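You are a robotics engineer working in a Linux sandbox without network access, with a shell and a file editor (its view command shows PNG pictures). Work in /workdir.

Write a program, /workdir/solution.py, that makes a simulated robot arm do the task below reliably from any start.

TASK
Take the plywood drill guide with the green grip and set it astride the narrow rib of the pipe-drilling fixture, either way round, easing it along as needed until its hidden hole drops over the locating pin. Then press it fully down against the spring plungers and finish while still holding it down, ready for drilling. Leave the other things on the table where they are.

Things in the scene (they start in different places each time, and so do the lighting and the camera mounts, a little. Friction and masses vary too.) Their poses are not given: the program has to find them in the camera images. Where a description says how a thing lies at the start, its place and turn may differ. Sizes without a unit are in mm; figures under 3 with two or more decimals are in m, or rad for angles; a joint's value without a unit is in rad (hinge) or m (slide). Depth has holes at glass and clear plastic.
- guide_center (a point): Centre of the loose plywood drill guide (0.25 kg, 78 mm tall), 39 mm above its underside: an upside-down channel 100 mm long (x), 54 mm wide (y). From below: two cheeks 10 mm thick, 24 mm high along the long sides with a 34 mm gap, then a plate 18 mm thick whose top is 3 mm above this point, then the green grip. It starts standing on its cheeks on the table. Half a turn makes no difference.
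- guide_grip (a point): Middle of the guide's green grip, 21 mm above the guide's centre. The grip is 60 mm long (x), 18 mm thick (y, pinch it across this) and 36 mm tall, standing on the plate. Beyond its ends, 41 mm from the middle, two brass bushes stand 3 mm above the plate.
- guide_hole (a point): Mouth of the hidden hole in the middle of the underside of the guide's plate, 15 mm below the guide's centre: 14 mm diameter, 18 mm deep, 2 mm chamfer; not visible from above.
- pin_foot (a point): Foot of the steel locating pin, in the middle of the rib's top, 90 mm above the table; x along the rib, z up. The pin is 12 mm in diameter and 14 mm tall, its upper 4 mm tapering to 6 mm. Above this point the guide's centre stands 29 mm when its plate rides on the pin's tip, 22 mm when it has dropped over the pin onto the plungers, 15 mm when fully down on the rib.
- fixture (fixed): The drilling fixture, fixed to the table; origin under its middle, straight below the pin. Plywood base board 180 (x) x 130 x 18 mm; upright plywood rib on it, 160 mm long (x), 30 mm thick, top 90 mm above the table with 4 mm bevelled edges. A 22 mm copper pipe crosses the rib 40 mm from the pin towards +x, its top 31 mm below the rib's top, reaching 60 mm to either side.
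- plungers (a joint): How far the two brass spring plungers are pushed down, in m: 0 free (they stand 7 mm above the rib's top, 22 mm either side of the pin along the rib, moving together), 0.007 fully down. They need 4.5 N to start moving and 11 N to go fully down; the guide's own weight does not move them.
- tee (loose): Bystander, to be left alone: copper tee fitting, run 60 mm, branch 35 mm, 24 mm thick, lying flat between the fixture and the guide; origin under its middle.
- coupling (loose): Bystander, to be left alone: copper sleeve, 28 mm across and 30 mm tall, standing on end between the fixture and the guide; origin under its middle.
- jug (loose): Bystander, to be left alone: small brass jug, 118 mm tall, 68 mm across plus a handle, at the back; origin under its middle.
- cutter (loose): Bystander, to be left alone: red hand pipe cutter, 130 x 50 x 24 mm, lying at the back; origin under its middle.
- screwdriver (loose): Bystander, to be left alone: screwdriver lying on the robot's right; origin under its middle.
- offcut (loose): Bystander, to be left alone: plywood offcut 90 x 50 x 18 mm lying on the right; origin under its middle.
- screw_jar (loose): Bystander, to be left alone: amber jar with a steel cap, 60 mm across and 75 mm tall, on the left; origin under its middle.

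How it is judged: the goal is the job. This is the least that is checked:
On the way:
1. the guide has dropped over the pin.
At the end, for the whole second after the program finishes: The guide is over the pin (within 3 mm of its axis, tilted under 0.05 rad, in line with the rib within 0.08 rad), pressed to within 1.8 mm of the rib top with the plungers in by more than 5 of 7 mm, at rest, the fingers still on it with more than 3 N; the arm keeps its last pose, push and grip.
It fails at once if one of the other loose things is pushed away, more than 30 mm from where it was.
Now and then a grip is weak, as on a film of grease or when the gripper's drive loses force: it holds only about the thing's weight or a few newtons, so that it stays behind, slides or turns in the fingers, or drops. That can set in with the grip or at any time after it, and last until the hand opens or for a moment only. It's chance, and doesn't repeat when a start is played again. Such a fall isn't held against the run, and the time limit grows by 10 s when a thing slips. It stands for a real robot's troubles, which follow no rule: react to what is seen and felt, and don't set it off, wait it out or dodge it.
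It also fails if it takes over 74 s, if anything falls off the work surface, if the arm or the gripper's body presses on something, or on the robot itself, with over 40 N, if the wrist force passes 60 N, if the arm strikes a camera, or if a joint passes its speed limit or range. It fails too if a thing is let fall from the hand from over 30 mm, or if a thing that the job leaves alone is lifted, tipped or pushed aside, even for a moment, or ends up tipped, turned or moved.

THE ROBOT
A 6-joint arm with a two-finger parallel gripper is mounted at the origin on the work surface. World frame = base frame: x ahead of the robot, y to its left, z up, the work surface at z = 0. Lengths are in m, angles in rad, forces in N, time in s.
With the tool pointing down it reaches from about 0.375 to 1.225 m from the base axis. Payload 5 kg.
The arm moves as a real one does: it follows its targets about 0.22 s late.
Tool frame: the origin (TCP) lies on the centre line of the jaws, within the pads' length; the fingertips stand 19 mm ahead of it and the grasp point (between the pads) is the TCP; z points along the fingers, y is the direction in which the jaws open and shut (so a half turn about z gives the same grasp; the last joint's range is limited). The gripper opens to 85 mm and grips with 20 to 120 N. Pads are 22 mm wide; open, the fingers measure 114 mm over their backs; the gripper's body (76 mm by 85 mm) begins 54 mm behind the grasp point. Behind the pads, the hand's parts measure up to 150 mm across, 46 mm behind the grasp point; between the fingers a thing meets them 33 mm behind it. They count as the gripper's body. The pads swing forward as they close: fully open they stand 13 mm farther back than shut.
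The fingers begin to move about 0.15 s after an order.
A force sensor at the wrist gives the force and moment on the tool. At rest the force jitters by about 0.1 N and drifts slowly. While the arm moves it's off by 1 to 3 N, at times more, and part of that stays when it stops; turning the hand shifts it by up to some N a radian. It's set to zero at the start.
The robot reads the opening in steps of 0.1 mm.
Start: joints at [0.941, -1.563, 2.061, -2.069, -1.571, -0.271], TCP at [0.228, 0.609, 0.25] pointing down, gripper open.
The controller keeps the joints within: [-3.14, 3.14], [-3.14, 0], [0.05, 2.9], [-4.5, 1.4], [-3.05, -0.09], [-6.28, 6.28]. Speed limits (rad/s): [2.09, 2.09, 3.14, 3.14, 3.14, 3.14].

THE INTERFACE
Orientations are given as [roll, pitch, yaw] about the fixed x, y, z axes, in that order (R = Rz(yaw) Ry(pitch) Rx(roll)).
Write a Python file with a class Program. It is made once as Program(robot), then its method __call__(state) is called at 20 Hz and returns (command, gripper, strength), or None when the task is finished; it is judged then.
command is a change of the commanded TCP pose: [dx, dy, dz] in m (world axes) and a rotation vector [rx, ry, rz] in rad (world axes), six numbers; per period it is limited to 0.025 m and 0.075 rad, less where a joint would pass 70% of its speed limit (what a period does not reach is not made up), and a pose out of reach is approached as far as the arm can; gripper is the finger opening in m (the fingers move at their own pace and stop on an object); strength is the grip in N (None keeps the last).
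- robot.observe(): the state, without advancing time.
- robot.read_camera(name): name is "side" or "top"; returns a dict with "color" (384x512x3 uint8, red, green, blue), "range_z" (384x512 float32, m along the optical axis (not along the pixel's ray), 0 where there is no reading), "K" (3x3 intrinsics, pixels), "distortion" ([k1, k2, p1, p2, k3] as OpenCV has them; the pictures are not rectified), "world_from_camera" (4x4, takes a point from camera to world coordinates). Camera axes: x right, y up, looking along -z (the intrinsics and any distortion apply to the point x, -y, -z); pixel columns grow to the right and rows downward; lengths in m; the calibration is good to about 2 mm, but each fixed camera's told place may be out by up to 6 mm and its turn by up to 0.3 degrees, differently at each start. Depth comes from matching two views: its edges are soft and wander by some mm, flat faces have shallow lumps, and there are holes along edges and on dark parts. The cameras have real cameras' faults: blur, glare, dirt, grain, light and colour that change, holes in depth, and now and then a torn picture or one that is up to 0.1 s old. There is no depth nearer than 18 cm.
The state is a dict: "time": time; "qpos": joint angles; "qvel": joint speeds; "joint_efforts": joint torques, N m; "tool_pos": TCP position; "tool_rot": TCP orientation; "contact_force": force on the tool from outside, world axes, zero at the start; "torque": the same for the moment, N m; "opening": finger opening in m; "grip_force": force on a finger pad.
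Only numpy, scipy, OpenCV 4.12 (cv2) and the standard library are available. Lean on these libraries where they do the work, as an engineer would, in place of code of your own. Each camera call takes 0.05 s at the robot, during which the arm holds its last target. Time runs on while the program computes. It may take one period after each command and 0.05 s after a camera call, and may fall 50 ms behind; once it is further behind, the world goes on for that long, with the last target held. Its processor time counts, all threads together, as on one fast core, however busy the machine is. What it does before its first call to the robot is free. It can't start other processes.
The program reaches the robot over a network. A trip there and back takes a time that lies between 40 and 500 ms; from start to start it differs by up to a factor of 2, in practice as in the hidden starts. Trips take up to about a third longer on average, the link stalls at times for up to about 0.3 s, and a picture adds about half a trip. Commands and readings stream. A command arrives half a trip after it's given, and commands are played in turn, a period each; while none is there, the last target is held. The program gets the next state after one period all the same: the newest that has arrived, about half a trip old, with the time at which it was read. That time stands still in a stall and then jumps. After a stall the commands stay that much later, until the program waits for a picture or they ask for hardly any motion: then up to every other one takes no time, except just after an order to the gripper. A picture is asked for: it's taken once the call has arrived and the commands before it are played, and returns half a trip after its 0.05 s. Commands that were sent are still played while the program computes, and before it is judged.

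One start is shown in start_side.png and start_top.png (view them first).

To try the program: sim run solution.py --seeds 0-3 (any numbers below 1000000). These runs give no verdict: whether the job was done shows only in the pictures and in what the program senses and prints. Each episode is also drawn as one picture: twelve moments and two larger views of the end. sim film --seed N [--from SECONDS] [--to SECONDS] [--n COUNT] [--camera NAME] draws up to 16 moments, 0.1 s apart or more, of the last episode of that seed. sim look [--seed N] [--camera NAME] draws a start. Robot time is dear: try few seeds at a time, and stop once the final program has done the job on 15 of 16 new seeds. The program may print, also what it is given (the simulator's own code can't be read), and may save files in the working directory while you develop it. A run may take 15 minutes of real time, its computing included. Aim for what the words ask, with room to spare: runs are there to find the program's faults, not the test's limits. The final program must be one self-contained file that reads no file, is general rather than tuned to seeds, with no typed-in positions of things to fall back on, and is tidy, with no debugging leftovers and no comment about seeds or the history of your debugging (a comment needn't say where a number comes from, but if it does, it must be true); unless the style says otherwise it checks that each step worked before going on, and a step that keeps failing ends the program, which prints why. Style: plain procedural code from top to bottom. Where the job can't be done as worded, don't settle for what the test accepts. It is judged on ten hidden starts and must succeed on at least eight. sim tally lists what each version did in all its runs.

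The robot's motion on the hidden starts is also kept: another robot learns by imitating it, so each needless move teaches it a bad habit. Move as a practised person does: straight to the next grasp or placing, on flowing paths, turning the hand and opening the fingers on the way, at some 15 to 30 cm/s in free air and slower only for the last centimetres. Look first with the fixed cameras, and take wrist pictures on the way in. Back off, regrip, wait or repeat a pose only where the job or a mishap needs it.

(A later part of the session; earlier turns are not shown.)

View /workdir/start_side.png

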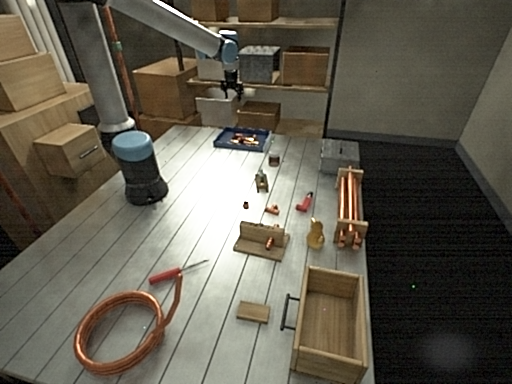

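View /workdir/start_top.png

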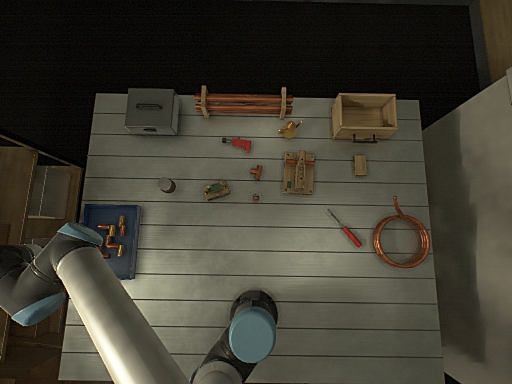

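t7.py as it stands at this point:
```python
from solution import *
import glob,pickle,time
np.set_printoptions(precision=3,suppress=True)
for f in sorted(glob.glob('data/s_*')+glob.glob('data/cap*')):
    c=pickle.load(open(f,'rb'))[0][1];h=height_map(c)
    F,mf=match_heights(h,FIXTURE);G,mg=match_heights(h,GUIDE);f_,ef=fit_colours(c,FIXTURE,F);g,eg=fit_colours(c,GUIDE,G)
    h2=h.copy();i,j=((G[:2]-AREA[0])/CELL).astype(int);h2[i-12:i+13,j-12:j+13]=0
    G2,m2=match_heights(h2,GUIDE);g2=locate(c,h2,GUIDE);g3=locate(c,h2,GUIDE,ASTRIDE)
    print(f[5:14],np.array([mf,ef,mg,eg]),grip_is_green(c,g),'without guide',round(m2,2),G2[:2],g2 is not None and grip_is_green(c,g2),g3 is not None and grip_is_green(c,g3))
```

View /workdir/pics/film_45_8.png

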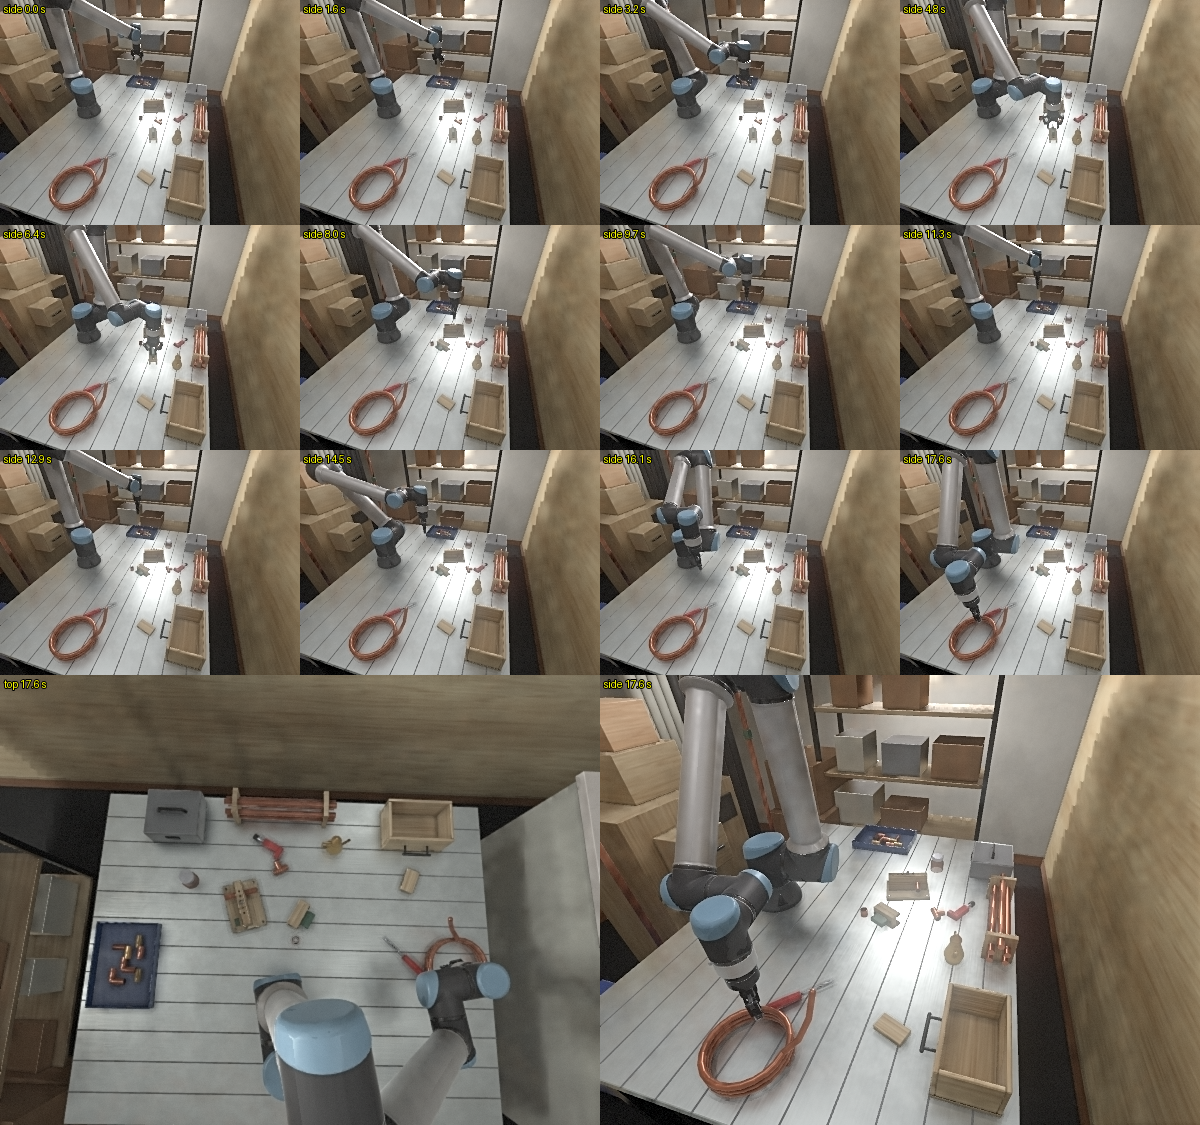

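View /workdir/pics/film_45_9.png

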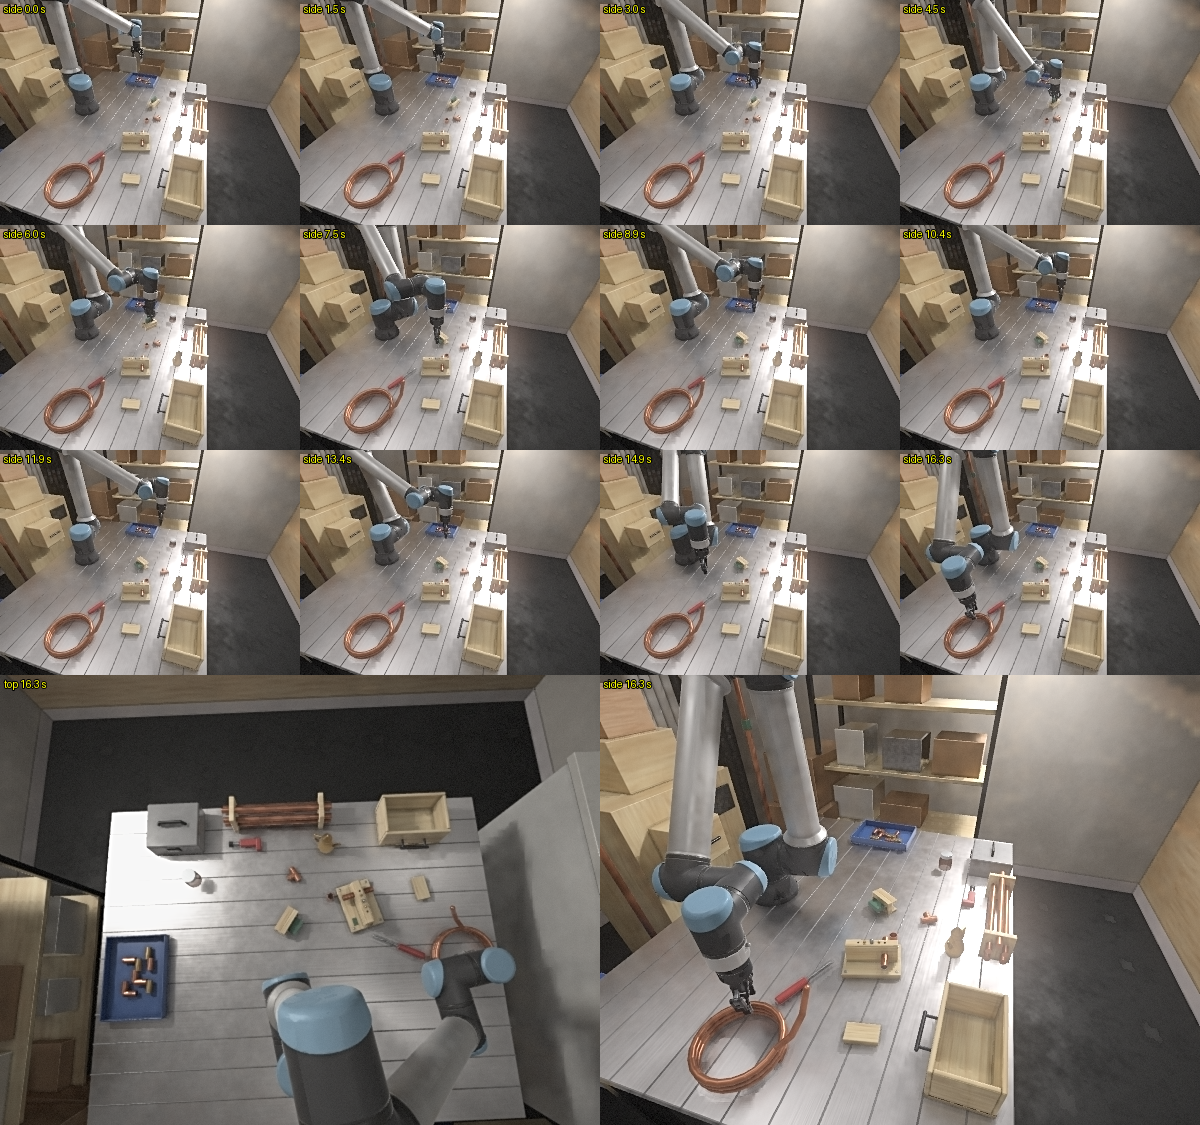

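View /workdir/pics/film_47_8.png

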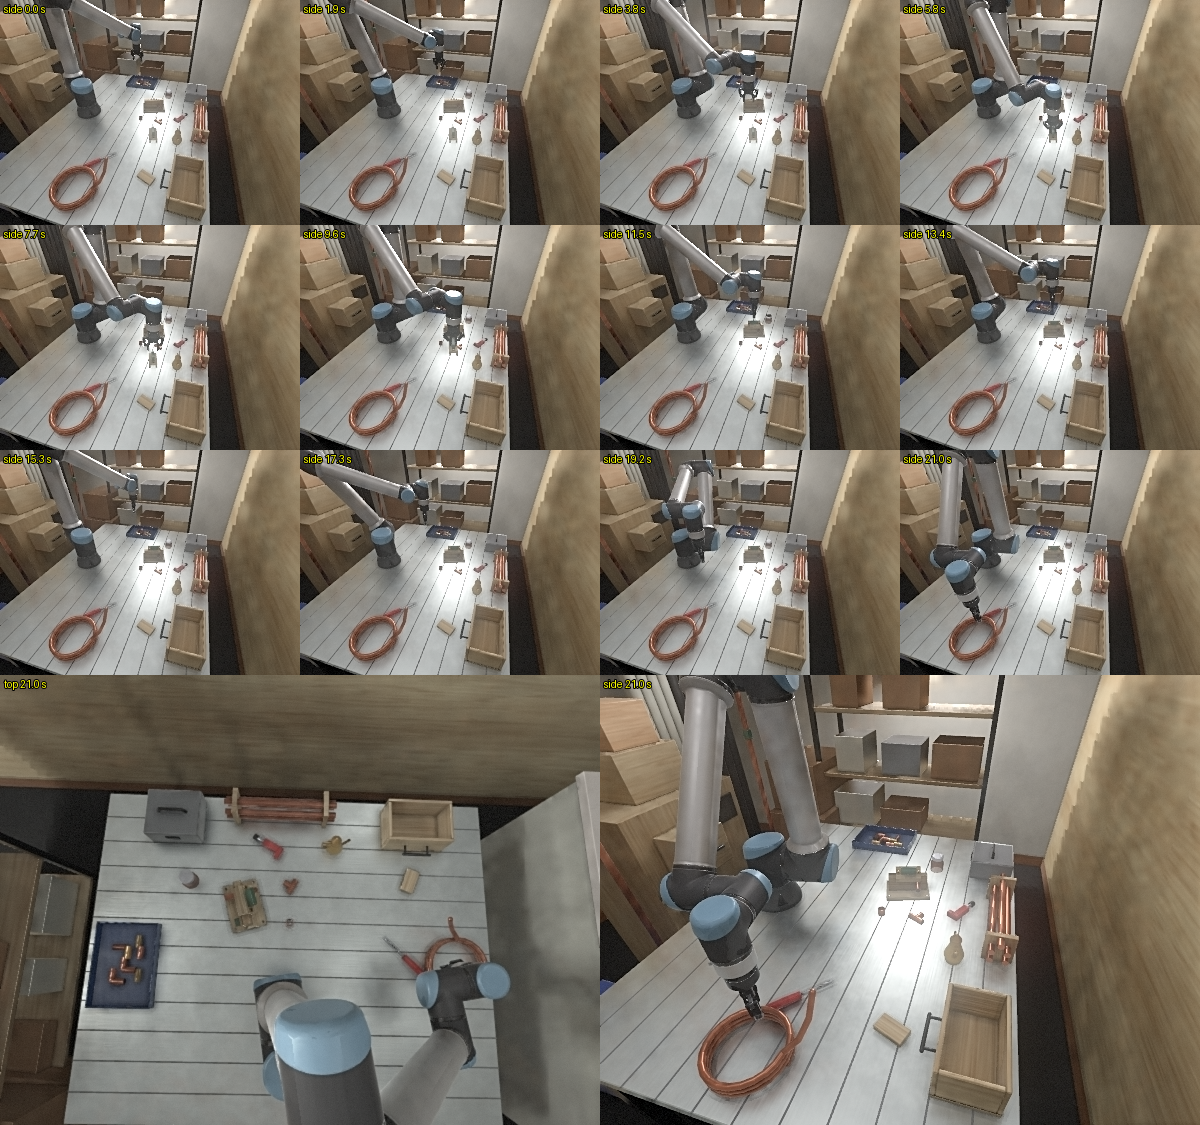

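```bash
cd /workdir; cat > solution.py <<'E'
"""Set the drill guide astride the fixture's rib, over the pin, and hold it down.

The top camera finds both parts. While the fingers close, a picture of the wrist's blue cap
shows how far that camera's told pose is out. The last centimetres are done by feel.

A part's pose is [x, y, z, yaw]. The hand's target is [x, y, z, yaw, lean], where lean tips the
downward tool about the direction in which the jaws shut.
"""
from types import SimpleNamespace

import cv2
import numpy as np
from scipy.ndimage import minimum_filter
from scipy.optimize import least_squares
from scipy.spatial.transform import Rotation
from scipy.special import expit

# Shapes: boxes (x0, x1, y0, y1, z0, z1), origin under the middle. The second box of a guide is its grip.
FIXTURE = np.array([[-90, 90, -65, 65, 0, 18], [-80, 80, -15, 15, 18, 89]]) / 1000
GUIDE = np.array([[-50, 50, -27, 27, 0, 42], [-30, 30, -9, 9, 42, 78]]) / 1000
GUIDE_ON_SIDE = np.array([[-50, 50, -39, 3, 0, 54], [-30, 30, 3, 39, 18, 36]]) / 1000
ASTRIDE = 0.083  # highest level of the guide's underside when it lies loose on the rib

# The wrist's cap as measured in top pictures: two rims around the tool axis, each given as
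# (radius, height above the TCP, rise along the direction in which the base joint points).
CAP_RIMS = ((0.0469, 0.2976, -0.0213), (0.0435, 0.3126, 0.0))

AREA = np.array([[0.25, -0.60], [0.95, 0.60]])  # corners of the part of the table that is searched
CELL = 0.005

# Heights of the TCP.
GRASP_Z = 0.0615             # guide on the table, fingertips just above its plate
SEATED_Z = GRASP_Z + 0.066   # plate on the rib
ON_PIN_Z = SEATED_Z + 0.014  # plate on the pin's tip
ON_RIB_Z = SEATED_Z + 0.024  # cheeks level with the rib's top
CLEAR_Z = 0.175              # empty hand above the things on the table
CARRY_Z = 0.210              # guide above them

PERIOD = 0.05
CRUISE, ACCELERATION, BRAKING, TURN_RATE = 0.28, 0.7, 0.3, 1.0
WIDE, OPEN, LOOSE, SHUT = 0.085, 0.052, 0.020, 0.0
GRIP_FORCE = 20.0            # light, so that the pads slide before the wrist is overloaded
PRESS_FORCE = 17.0           # least force with which the guide is held down
LEAD = 0.0011                # how far the target may sink below a possible hard stop
SENSOR_ABOVE_RIB = 0.33      # lever between the wrist's moment and a sideways force at the rib


class Failure(Exception):
    """A step cannot be done; the message says why."""


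def turn(yaw):
    return Rotation.from_euler("z", yaw).as_matrix()


def tool_rotation(yaw, lean):
    return Rotation.from_euler("xyz", [np.pi, lean, yaw])


def nearest_yaw(yaw, reference):
    """The yaw, or the same plus half turns, that lies nearest to the reference."""
    return reference + (yaw - reference + np.pi / 2) % np.pi - np.pi / 2


# ---------------------------------------------------------------- seeing

def project(shot, points):
    K, T = shot["K"], shot["world_from_camera"]
    q = (points - T[:3, 3]) @ T[:3, :3]
    return np.stack([K[0, 2] - K[0, 0] * q[..., 0] / q[..., 2],
                     K[1, 2] + K[1, 1] * q[..., 1] / q[..., 2]], -1)


def smoothed(shot):
    return cv2.GaussianBlur(shot["color"].astype(np.float32), (0, 0), 0.6)


def height_map(shot):
    """Height above the table on a grid over AREA; NaN where nothing was read."""
    K, T = shot["K"], shot["world_from_camera"]
    v, u = np.nonzero(shot["range_z"])
    rays = np.c_[(u - K[0, 2]) / K[0, 0], (K[1, 2] - v) / K[1, 1], -np.ones(len(u))]
    points = rays * shot["range_z"][v, u, None] @ T[:3, :3].T + T[:3, 3]
    points = points[np.all((points[:, :2] > AREA[0]) & (points[:, :2] < AREA[1]), 1)]
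    basis = np.c_[points[:, :2], np.ones(len(points))]
    z = points[:, 2].copy()
    for band in (0.025, 0.012, 0.009):
        table = np.abs(z) < band
        z -= basis @ np.linalg.lstsq(basis[table], z[table], rcond=None)[0]
    height = np.full(np.ceil((AREA[1] - AREA[0]) / CELL).astype(int) + 1, np.nan)
    np.fmax.at(height, tuple(np.round((points[:, :2] - AREA[0]) / CELL).astype(int).T), z)
    return height


def match_heights(height, boxes):
    """Slide and turn a shape over the height map. Returns the (misfit, x, y, yaw) that fit, best first."""
    seen = np.isfinite(height).astype(np.float32)
    height = np.clip(np.nan_to_num(height), 0, 0.15).astype(np.float32)
    rim = np.abs(boxes[:, [1, 3]]).max(0) + 0.018
    half = int(np.hypot(*rim) / CELL)
    grid = np.moveaxis(np.mgrid[-half:half + 1, -half:half + 1], 0, -1) * CELL
    symmetric = np.allclose(boxes[:, 2], -boxes[:, 3])
    yaws = np.radians(np.arange(0, 180 if symmetric else 360, 10))
    misfits = []
    for yaw in yaws:
        local = grid @ turn(yaw)[:2, :2]
        window = np.all(np.abs(local) < rim, -1).astype(np.float32)
        model = np.max([box[5] * np.all((local > box[[0, 2]]) & (local < box[[1, 3]]), -1) for box in boxes], 0)
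        model = cv2.GaussianBlur(model.astype(np.float32), (0, 0), 1.0) * window
        found, shared, expected = (
            cv2.filter2D(image, -1, kernel, borderType=cv2.BORDER_CONSTANT)
            for image, kernel in ((height ** 2, window), (height, model), (seen, model ** 2)))
        misfit = (found - 2 * shared + expected) / np.maximum(expected, 1e-9)
        misfits.append(np.where(expected > 0.3 * (model ** 2).sum(), misfit, np.inf))
    least, turns = np.min(misfits, 0), np.argmin(misfits, 0)
    cells = zip(*np.nonzero((least < 0.5) & (least == minimum_filter(least, 15))))
    return sorted((least[cell], *(AREA[0] + CELL * np.array(cell)), yaws[turns[cell]]) for cell in cells)


def visible_faces(box, eye):
    """Corners of the faces of a box that are turned to the eye, anticlockwise as it sees them."""
    low, high = box[0::2], box[1::2]
    faces = []
    for axis in np.nonzero((eye < low) | (eye > high))[0]:
        upper = eye[axis] > high[axis]
        i, j = (axis + 1) % 3, (axis + 2) % 3
        face = np.tile(high if upper else low, (4, 1))
        face[:, i] = low[i], high[i], high[i], low[i]
        face[:, j] = low[j], low[j], high[j], high[j]
        faces.append(face if upper else face[::-1])
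    return np.array(faces)


def fit_colours(shot, boxes, pose):
    """Refine x, y and yaw until the shape, drawn with one tint per face, matches the picture.

    Tints leave out nearly all brightness, so shadows do not pull. Returns the pose and the share
    of the picture's variation that the drawing explains.
    """
    eye = (shot["world_from_camera"][:3, 3] - pose[:3]) @ turn(pose[3])
    layers = [visible_faces(box, eye) for box in sorted(boxes, key=lambda box: box[5])]

    def draw(faces, p):
        return project(shot, faces @ turn(p[2]).T + [p[0], p[1], pose[2]])

    start = pose[[0, 1, 3]]
    corners = np.round(draw(np.concatenate(layers), start)).astype(np.int32).reshape(-1, 2)
    region = cv2.fillConvexPoly(np.zeros(shot["range_z"].shape, np.uint8), cv2.convexHull(corners), 1)
    v, u = np.nonzero(cv2.dilate(region, np.ones((7, 7))))
    tint = np.log(smoothed(shot)[v, u] + 20)
    tint = tint - 0.95 * tint.mean(1, keepdims=True)

    def misfit(p):
        cover = np.ones((1, len(u)))
        for faces in layers:
            uv = draw(faces, p)
            edges = np.roll(uv, -1, 1) - uv
            inward = edges[..., ::-1] * [1, -1] / np.linalg.norm(edges, axis=-1, keepdims=True)
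            inside = expit((inward @ [u, v] - (inward * uv).sum(-1, keepdims=True)) / 0.45)
            layer = np.clip(inside[:, :2] + inside[:, 2:] - 1, 0, 1).prod(1)
            cover = np.r_[cover * np.clip(1 - layer.sum(0), 0, 1), layer]
        tints = np.linalg.solve(cover @ cover.T + 1e-3 * np.eye(len(cover)), cover @ tint)
        return (cover.T @ tints - tint).ravel()

    fit = least_squares(misfit, start, x_scale=[0.001, 0.001, 0.02], loss="soft_l1",
                        f_scale=0.025, ftol=1e-4, max_nfev=25)
    return np.insert(fit.x, 2, pose[2]), 1 - fit.fun.var() / (tint - tint.mean(0)).var()


def greenness(shot, box, pose):
    """By how much green outweighs red and blue on top of a box, compared with its surroundings."""
    spots = np.linspace([-0.02, box[2:4].mean(), box[5]], [0.02, box[2:4].mean(), box[5]], 5)
    uv = project(shot, pose[:3] + spots @ turn(pose[3]).T).astype(np.float32)
    image = np.log(smoothed(shot) + 20)
    lead = image[..., 1:2] - image[..., ::2]
    around = uv.mean(0) + np.mgrid[-30:31:3, -30:31:3].T.astype(np.float32)
    on_top, beside = (np.median(cv2.remap(lead, points, None, cv2.INTER_LINEAR), (0, 1))
                      for points in (uv[None], around))
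    return min(on_top - beside + [0, 0.04])


def locate(shot, height, kinds):
    """The shape and pose on which depth and colour agree best, of several (shape, level), or None."""
    matches = [(match, boxes, level) for boxes, level in kinds for match in match_heights(height - level, boxes)]
    for (_, x, y, yaw), boxes, level in sorted(matches, key=lambda entry: entry[0])[:10]:
        pose, explained = fit_colours(shot, boxes, np.array([x, y, level, yaw]))
        agree = explained > 0.45 and np.hypot(pose[0] - x, pose[1] - y) < 0.02
        if agree and (boxes is FIXTURE or greenness(shot, boxes[1], pose) > 0.045):
            return boxes, pose
    return None


def survey(arm, wanted):
    """Look from above for each named list of (shape, level). Returns the picture and what was found."""
    for _ in range(4):
        shot = arm.robot.read_camera("top")
        if arm.camera is not None:
            shot["world_from_camera"] = arm.camera
        height = height_map(shot)
        found = {name: locate(shot, height, kinds) for name, kinds in wanted.items()}
        missing = [name for name in found if found[name] is None]
        if not missing:
            return shot, found
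    raise Failure(f"cannot find the {missing[0]} in a pose that can be worked with")


def calibrate(shot, state):
    """The top camera's pose, corrected so that the wrist's cap is seen where the arm holds it.

    Returns None if the cap's outline is not clear in the picture.
    """
    angles = np.linspace(0, 2 * np.pi, 90, endpoint=False)
    around = np.c_[np.cos(angles), np.sin(angles)]
    cap = np.concatenate([np.c_[radius * around, z + rise * around[:, 0]] for radius, z, rise in CAP_RIMS])
    cap = state["tool_pos"] + cap @ turn(state["qpos"][0]).T
    uv = project(shot, cap)
    outline = uv[(around @ uv.T).argmax(1)]
    image = smoothed(shot)
    image = 3 * image - 2 * image.mean(2, keepdims=True)

    def contrast(points):
        inner, outer = (cv2.remap(image, (points + step * around).astype(np.float32), None, cv2.INTER_CUBIC)
                        for step in (-0.7, 0.7))
        return np.linalg.norm(inner - outer, axis=-1)

    shifts = np.mgrid[-6:6.1:0.5, -6:6.1:0.5].reshape(2, -1).T
    shift = shifts[np.sqrt(contrast(outline + shifts[:, None])).mean(1).argmax()]
    steps = np.linspace(-1.5, 1.5, 31)
    edge = steps[contrast(outline + shift + steps[:, None, None] * around).argmax(0)]
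    fine = least_squares(lambda s: around @ s - edge, np.zeros(2), loss="cauchy", f_scale=0.4)
    if np.mean(np.abs(fine.fun) < 0.6) < 0.5:
        return None
    seen_at = uv.mean(0) + shift + fine.x

    def camera(change):
        T = shot["world_from_camera"].copy()
        T[:3, 3] += 0.003 * change[:3]
        T[:3, :3] = Rotation.from_rotvec(0.0025 * change[3:]).as_matrix() @ T[:3, :3]
        return T

    def misfit(change):
        drawn_at = project(dict(shot, world_from_camera=camera(change)), cap).mean(0)
        return np.r_[(drawn_at - seen_at) / 0.1, change]

    return camera(least_squares(misfit, np.zeros(6)).x)


def room_for_hand(height, position, yaw, lean):
    """Whether nothing in the height map reaches into the gripper's body at this pose."""
    cells = np.argwhere(height > 0.02)
    points = np.c_[AREA[0] + CELL * cells, height[tuple(cells.T)]]
    local = tool_rotation(yaw, lean).inv().apply(points - position)
    return np.sum(np.all(np.abs(local - [0, 0, -0.15]) < [0.04, 0.07, 0.105], 1)) < 4


# ---------------------------------------------------------------- moving
# The generators among these let one control period pass at each yield, heading for arm.target.

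def holding(arm):
    return 0.014 < arm.state["opening"] < 0.022


def plan(start, waypoints, angles, end_speed):
    """Targets, a period apart, along straight legs with rounded corners, turning on the way.

    Each waypoint but the last is (x, y, z, size of the corner).
    """
    stops = np.array([start[:3]] + [point[:3] for point in waypoints])
    line = [stops[0]]
    s = np.linspace(0, 1, 40)[:, None]
    for before, corner, after, point in zip(stops, stops[1:], stops[2:], waypoints):
        a, b = (corner + (end - corner) * min(0.48, point[3] / (np.linalg.norm(end - corner) + 1e-9))
                for end in (before, after))
        line.extend((1 - s) ** 2 * a + 2 * s * (1 - s) * corner + s ** 2 * b)
    line = np.array(line + [stops[-1]])
    run = np.r_[0, np.cumsum(np.linalg.norm(np.diff(line, axis=0), axis=1) + 1e-9)]
    way, step = np.linspace(0, run[-1], int(run[-1] / 0.002) + 5, retstep=True)
    path = np.stack([np.interp(way, run, column) for column in line.T], 1)
    across = np.r_[0, np.cumsum(np.linalg.norm(np.diff(path[:, :2], axis=0), axis=1) + 0.02 * step)]
    share = across / across[-1]
    path = np.c_[path, start[3:] + np.outer(share ** 2 * (3 - 2 * share), angles - start[3:])]

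    slope = np.gradient(path, step, axis=0)
    bend = np.linalg.norm(np.gradient(slope[:, :3], step, axis=0), axis=1)
    squared = np.min([np.full(len(way), CRUISE ** 2),
                      TURN_RATE ** 2 / ((slope[:, 3:] ** 2).sum(1) + 1e-9),
                      2 * ACCELERATION / (bend + 1e-9),
                      end_speed ** 2 + 2 * BRAKING * (way[-1] - way)], 0)
    squared[0] = 0
    gain = 2 * ACCELERATION * way
    squared = np.minimum.accumulate(squared - gain) + gain
    speed = np.sqrt(np.abs(np.minimum.accumulate((squared + gain)[::-1])[::-1] - gain))
    times = np.r_[0, np.cumsum(2 * step / (speed[1:] + speed[:-1]))]
    ticks = np.linspace(0, times[-1], int(np.ceil(times[-1] / PERIOD)) + 1)[1:]
    return np.stack([np.interp(ticks, times, column) for column in path.T], 1)


def round_base(start, end):
    """A waypoint that bows the way outwards, if the straight way passes too near the robot's base."""
    line = np.linspace(start[:3], end[:3], 21)
    radius = np.hypot(line[:, 0], line[:, 1])
    nearest = radius.argmin()
    if radius[nearest] > 0.39 or nearest in (0, 20):
        return []
    return [(*line[nearest, :2] * 0.44 / radius[nearest], line[nearest, 2], 0.3)]


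def travel(arm, waypoints, angles=None):
    """Follow a flowing path, ending with the given (yaw, lean) or the present ones."""
    for arm.target in plan(arm.target, waypoints, arm.target[3:] if angles is None else angles, 0.01):
        yield


def carry(arm, waypoints, yaw):
    """Travel with the guide and tare the force on the way. If it is lost, brake and return False."""
    forces = []
    for target in plan(arm.target, waypoints, (yaw, 0), 0.015):
        if not holding(arm):
            arm.lost_at = arm.state["tool_pos"]
            step = target - arm.target
            step[2] = max(step[2], 0)
            for share in (0.75, 0.5, 0.25):
                arm.target = arm.target + share * step
                yield
            return False
        forces.append(arm.state["contact_force"])
        arm.target = target
        yield
    arm.zero = np.median(forces[-10:], 0)
    return True


def wait(seconds):
    for _ in range(round(seconds / PERIOD)):
        yield


def wait_until(condition, seconds=1.5):
    """Returns whether the condition came true in time."""
    for _ in wait(seconds):
        if condition():
            return True
        yield
    return False


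def arrived(arm):
    return np.linalg.norm(arm.state["tool_pos"] - arm.target[:3]) < 0.001


def squeezing(arm):
    return arm.state["grip_force"] > 0.6 * GRIP_FORCE


# ---------------------------------------------------------------- seating

def press_down(arm):
    """Lower the guide, giving way sideways, until it rests against a stop or is lost.

    Readings come late, so the target is kept on a short lead wherever a hard stop may come.
    Returns the distance that the guide last travelled under load.
    """
    free_z = rest_z = arm.state["tool_pos"][2]
    rest_since, lead = arm.state["time"], LEAD
    while holding(arm):
        position, now = arm.state["tool_pos"], arm.state["time"]
        z = position[2]
        force = arm.state["contact_force"] - arm.zero
        sideways = np.linalg.norm(force[:2])
        above_rib = z > ON_RIB_Z + 0.001
        if above_rib and np.linalg.norm(force) < 3.5 and arm.gap == SHUT:
            arm.zero = arm.zero + 0.2 * force

        if abs(z - rest_z) > 0.0003:
            rest_z, rest_since = z, now
        rested = now - rest_since
        if rested > 0.5 and force[2] > PRESS_FORCE and (sideways < 0.4 * force[2] or rested > 1.2):
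            break
        if rested > 5 or z < SEATED_Z - 0.006:
            raise Failure("the guide does not come down on anything firm")
        if rested > 0.5 and 3 < force[2] < PRESS_FORCE + 1:
            lead = min(lead + 0.00004, 2.5 * LEAD)

        # The next hard stop is the cheeks on the rib, the plate on the pin or the plate on the rib.
        # The bevels below the first two can still wedge, so there the lead is let out gradually.
        stops = [min(level, 2 * z - level) for level in (ON_RIB_Z, ON_PIN_Z) if z > level - 0.003]
        stop = max(stops + [SEATED_Z + 0.0003])
        if force[2] < 3:
            free_z = z
        elif sideways > 4 and z > SEATED_Z + 0.008:
            stop = z
        else:
            stop = max(stop, free_z - 0.007)  # the plungers' stroke
        floor = z - 0.8 * lead if force[2] > 13 else min(z, stop) - lead

        target = arm.target.copy()
        target[2] += np.clip(0.5 * (floor - target[2]), -0.0006, 0.0006 if force[2] > 26 else 0)
        if sideways > (5 if above_rib else 2):
            away = force[:2] / sideways
            give = (position[:2] - target[:2]) @ away + 0.00008 * sideways
            target[:2] += away * np.clip(0.4 * give, 0, 0.0005)
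        arm.target = target
        yield
    return free_z - arm.state["tool_pos"][2]


def contact_point(arm):
    """Where the guide bears on something, along and across it, from the wrist's moment."""
    axes = turn(arm.target[3])
    force, moment = (arm.state["contact_force"] - arm.zero) @ axes, arm.state["torque"] @ axes
    return (np.array([-moment[1], moment[0]]) - SENSOR_ABOVE_RIB * force[:2]) / force[2]


def seat(arm):
    """From just above the rib, work the guide over the pin and down. Returns False if it is lost."""
    shifts = [0.0, 0.0]
    for _ in range(9):
        loaded = yield from press_down(arm)
        if not holding(arm):
            arm.lost_at = arm.state["tool_pos"]
            return False
        contact = contact_point(arm)
        eased = arm.gap == LOOSE
        if eased:
            arm.gap = SHUT
            yield from wait_until(lambda: squeezing(arm))
        x, y, z = arm.state["tool_pos"]
        if z < SEATED_Z + 0.0012:
            return True

        # Stopped on springs, or at a height where nothing is: loose fingers slide back onto the plate.
        if not eased and (loaded > 0.004 or min(abs(z - ON_PIN_Z), abs(z - ON_RIB_Z)) > 0.0015):
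            print("The guide has shifted in the fingers: easing the grip down it.")
            yield from travel(arm, [(x, y, z + np.clip(loaded, 0.001, 0.006))])
            arm.gap = LOOSE
            yield from wait_until(lambda: not squeezing(arm) and arrived(arm))
            continue

        # Stopped on the pin's tip or the rib's edge: try towards the contact first, then ever wider.
        axis = int(z > ON_PIN_Z + 0.005)
        print("The guide stands on the", ("pin: easing it along.", "rib: easing it across.")[axis])
        last = shifts[axis]
        shifts[axis] = -last - np.copysign(0.007, last) if last else np.copysign(0.007, contact[axis])
        over = np.array([x, y]) + shifts[axis] * turn(arm.target[3])[:2, axis]
        if z < ON_PIN_Z - 0.004:
            raise Failure("the guide is jammed on the pin")
        yield from travel(arm, [(x, y, z + 0.003, 0.002), (*over, z + 0.003, 0.002), (*over, z + 0.001)])
        yield from wait_until(lambda: arrived(arm))
    raise Failure("the guide does not drop over the pin")


# ---------------------------------------------------------------- after a fall

def stand_up(arm, height, guide):
    """Pinch the ends of a lying guide's grip with the hand leaning, roll it upright and let go."""
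    grip_side = turn(guide[3])[:, 1]
    yaw = nearest_yaw(guide[3] + np.pi / 2, arm.target[3])
    sense = np.sign(turn(yaw)[:, 0] @ grip_side)
    outwards = grip_side @ guide[:3] / np.linalg.norm(guide[:3])
    pinch = guide[:3] + 0.025 * grip_side + [0, 0, 0.027]
    release = guide[:3] - 0.012 * grip_side + [0, 0, 0.068]

    # Share the quarter turn so that the hand leans least towards the base and clears its neighbours.
    for lean in sorted(np.radians([20, 30, 45, 60]), key=lambda a: abs(a - np.radians(42 + 15 * outwards))):
        before, after = (yaw, sense * lean), (yaw, sense * (lean - np.pi / 2))
        if room_for_hand(height, pinch, *before) and room_for_hand(height, release, *after):
            break
    else:
        raise Failure("there is no room to stand the fallen guide up")

    arm.gap = WIDE
    ready = pinch - tool_rotation(*before).apply([0, 0, 0.05])
    above = (*ready[:2], CLEAR_Z, 0.06)
    yield from travel(arm, round_base(arm.target, above) + [above, (*ready, 0.02), pinch], before)
    arm.gap = SHUT
    yield from wait_until(lambda: squeezing(arm))
    if squeezing(arm) and abs(arm.state["opening"] - 0.06) < 0.005:
        yield from travel(arm, [(*pinch[:2], 0.12, 0.03), (*release[:2], 0.12, 0.03), release], after)
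        yield from wait_until(lambda: arrived(arm))
    arm.gap = WIDE
    yield from wait_until(lambda: arm.state["opening"] > 0.08)


def find_fallen_guide(arm):
    """Swing aside, look for the guide and stand it up if need be. Returns the picture and its pose."""
    kinds = [(GUIDE, 0.0), (GUIDE, ASTRIDE), (GUIDE_ON_SIDE, 0.0)]
    for _ in range(3):
        x, y, _ = arm.state["tool_pos"]
        bearing = min(np.arctan2(y, x) + 0.9, 1.25)
        aside = 0.62 * np.cos(bearing), 0.62 * np.sin(bearing), 0.25
        up = (*arm.target[:2], 0.25, 0.05)
        yield from travel(arm, [up] + round_base(up, aside) + [aside], (arm.target[3], 0))
        shot, found = survey(arm, {"guide": kinds})
        shape, guide = found["guide"]
        if shape is GUIDE:
            return shot, guide
        print("The guide lies on its side: standing it up.")
        yield from stand_up(arm, height_map(shot), guide)
    raise Failure("the guide does not stay upright")


# ---------------------------------------------------------------- the job

def job(arm):
    first_shot, found = survey(arm, {"fixture": [(FIXTURE, 0.0)], "guide": [(GUIDE, 0.0)]})
    shot, fixture, guide = first_shot, found["fixture"][1], found["guide"][1]

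    for _ in range(5):
        # Reach for the grip and close on it.
        arm.gap = OPEN
        yaw = nearest_yaw(guide[3], arm.target[3])
        grasp = guide[:3] + [0, 0, GRASP_Z]
        above = (*grasp[:2], max(CLEAR_Z, grasp[2] + 0.08), 0.07)
        yield from travel(arm, round_base(arm.target, above) + [above, grasp], (yaw, 0))
        arm.gap = SHUT
        yield from wait(0.4)

        # Meanwhile correct the camera's pose, and with it the poses of both parts.
        for _ in range(2):
            if arm.camera is None:
                arm.camera = calibrate(arm.robot.read_camera("top"), arm.robot.observe())
                if arm.camera is not None:
                    fixture = fit_colours(dict(first_shot, world_from_camera=arm.camera), FIXTURE, fixture)[0]
                    guide = fit_colours(dict(shot, world_from_camera=arm.camera), GUIDE, guide)[0]

        yield from wait_until(lambda: squeezing(arm))
        if holding(arm) and not squeezing(arm):
            print("The grip is weak: closing again.")
            arm.gap = OPEN
            yield from wait_until(lambda: not holding(arm))
            arm.gap = SHUT
            yield from wait_until(lambda: squeezing(arm), 2.5)
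        gripped = holding(arm)

        # The fingers have centred the guide across, but not along its length.
        off_centre = (grasp - guide[:3]) @ turn(yaw)[:, 0]
        guide = np.r_[grasp[:2] - off_centre * turn(yaw)[:2, 0], guide[2], yaw]

        # Carry it to just above the rib and seat it.
        if gripped:
            yaw = nearest_yaw(fixture[3], yaw)
            place = fixture[:2] + off_centre * turn(yaw)[:2, 0]
            path = [(*grasp[:2], CARRY_Z, 0.07), (*place, CARRY_Z, 0.035), (*place, ON_RIB_Z + 0.002)]
            if (yield from carry(arm, path, yaw)) and (yield from seat(arm)):
                print("The guide is over the pin and held down.")
                return

        arm.gap = OPEN
        if gripped and np.linalg.norm(arm.lost_at - grasp) < 0.06:
            print("The guide stayed behind: taking it again.")
        else:
            print("The guide is not in the fingers: looking for it.")
            shot, guide = yield from find_fallen_guide(arm)
    raise Failure("cannot keep hold of the guide")


class Program:
    def __init__(self, robot):
        state = robot.observe()
        self.arm = SimpleNamespace(
            robot=robot,
            state=state,
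            target=np.r_[state["tool_pos"], state["tool_rot"][2], 0],
            gap=WIDE,
            zero=np.zeros(3),  # wrist force with the guide hanging free
            camera=None,       # corrected pose of the top camera
            lost_at=None)      # where the hand was when the guide left it
        self.steps = job(self.arm)

    def __call__(self, state):
        self.arm.state = state
        before = self.arm.target
        try:
            next(self.steps)
        except StopIteration:
            return None
        except Failure as reason:
            print("Stopped:", reason)
            return None
        after = self.arm.target
        rotation = tool_rotation(*after[3:]) * tool_rotation(*before[3:]).inv()
        return np.r_[after[:3] - before[:3], rotation.as_rotvec()], self.arm.gap, GRIP_FORCE
E
cat > t7.py <<'E'
from solution import *
import glob,pickle,time
np.set_printoptions(precision=3,suppress=True)
K=[(GUIDE, 0.0), (GUIDE, ASTRIDE), (GUIDE_ON_SIDE, 0.0)]
for f in sorted(glob.glob('data/s_*')+glob.glob('data/cap*')):
    c=pickle.load(open(f,'rb'))[0][1];h=height_map(c)
    F=locate(c,h,[(FIXTURE,0.)])[1];b,g=locate(c,h,K)
    h2=h.copy();i,j=((g[:2]-AREA[0])/CELL).astype(int);h2[i-12:i+13,j-12:j+13]=0
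    false=[greenness(c,bx[1],fit_colours(c,bx,np.array([x,y,l,yaw]))[0]) for bx,l in K for m,x,y,yaw in match_heights(h2-l,bx)]
    print(f[5:14],b is GUIDE,F,g,round(greenness(c,GUIDE[1],g),3),len(false),round(max(false),3),locate(c,h2,K))
E
python3 t7.py
```

```text
cap0.pkl True [ 0.515 -0.134  0.     0.445] [0.479 0.326 0.    0.107] 0.153 13 0.032 None
cap1.pkl True [0.45  0.086 0.    2.735] [ 0.604 -0.216  0.     2.623] 0.192 18 0.027 None
cap2.pkl True [ 0.466 -0.212  0.     0.08 ] [0.582 0.076 0.    1.505] 0.193 15 0.032 None
cap3.pkl True [0.469 0.233 0.    2.675] [ 0.637 -0.11   0.    -0.013] 0.178 17 0.033 None
s_0.28922 True [ 0.467 -0.114  0.     0.151] [0.64  0.198 0.    0.412] 0.199 12 0.013 None
Traceback (most recent call last):
  File "/workdir/t7.py", line 7, in <module>
    F=locate(c,h,[(FIXTURE,0.)])[1];b,g=locate(c,h,K)
                                    ^^^
TypeError: cannot unpack non-iterable NoneType object
```

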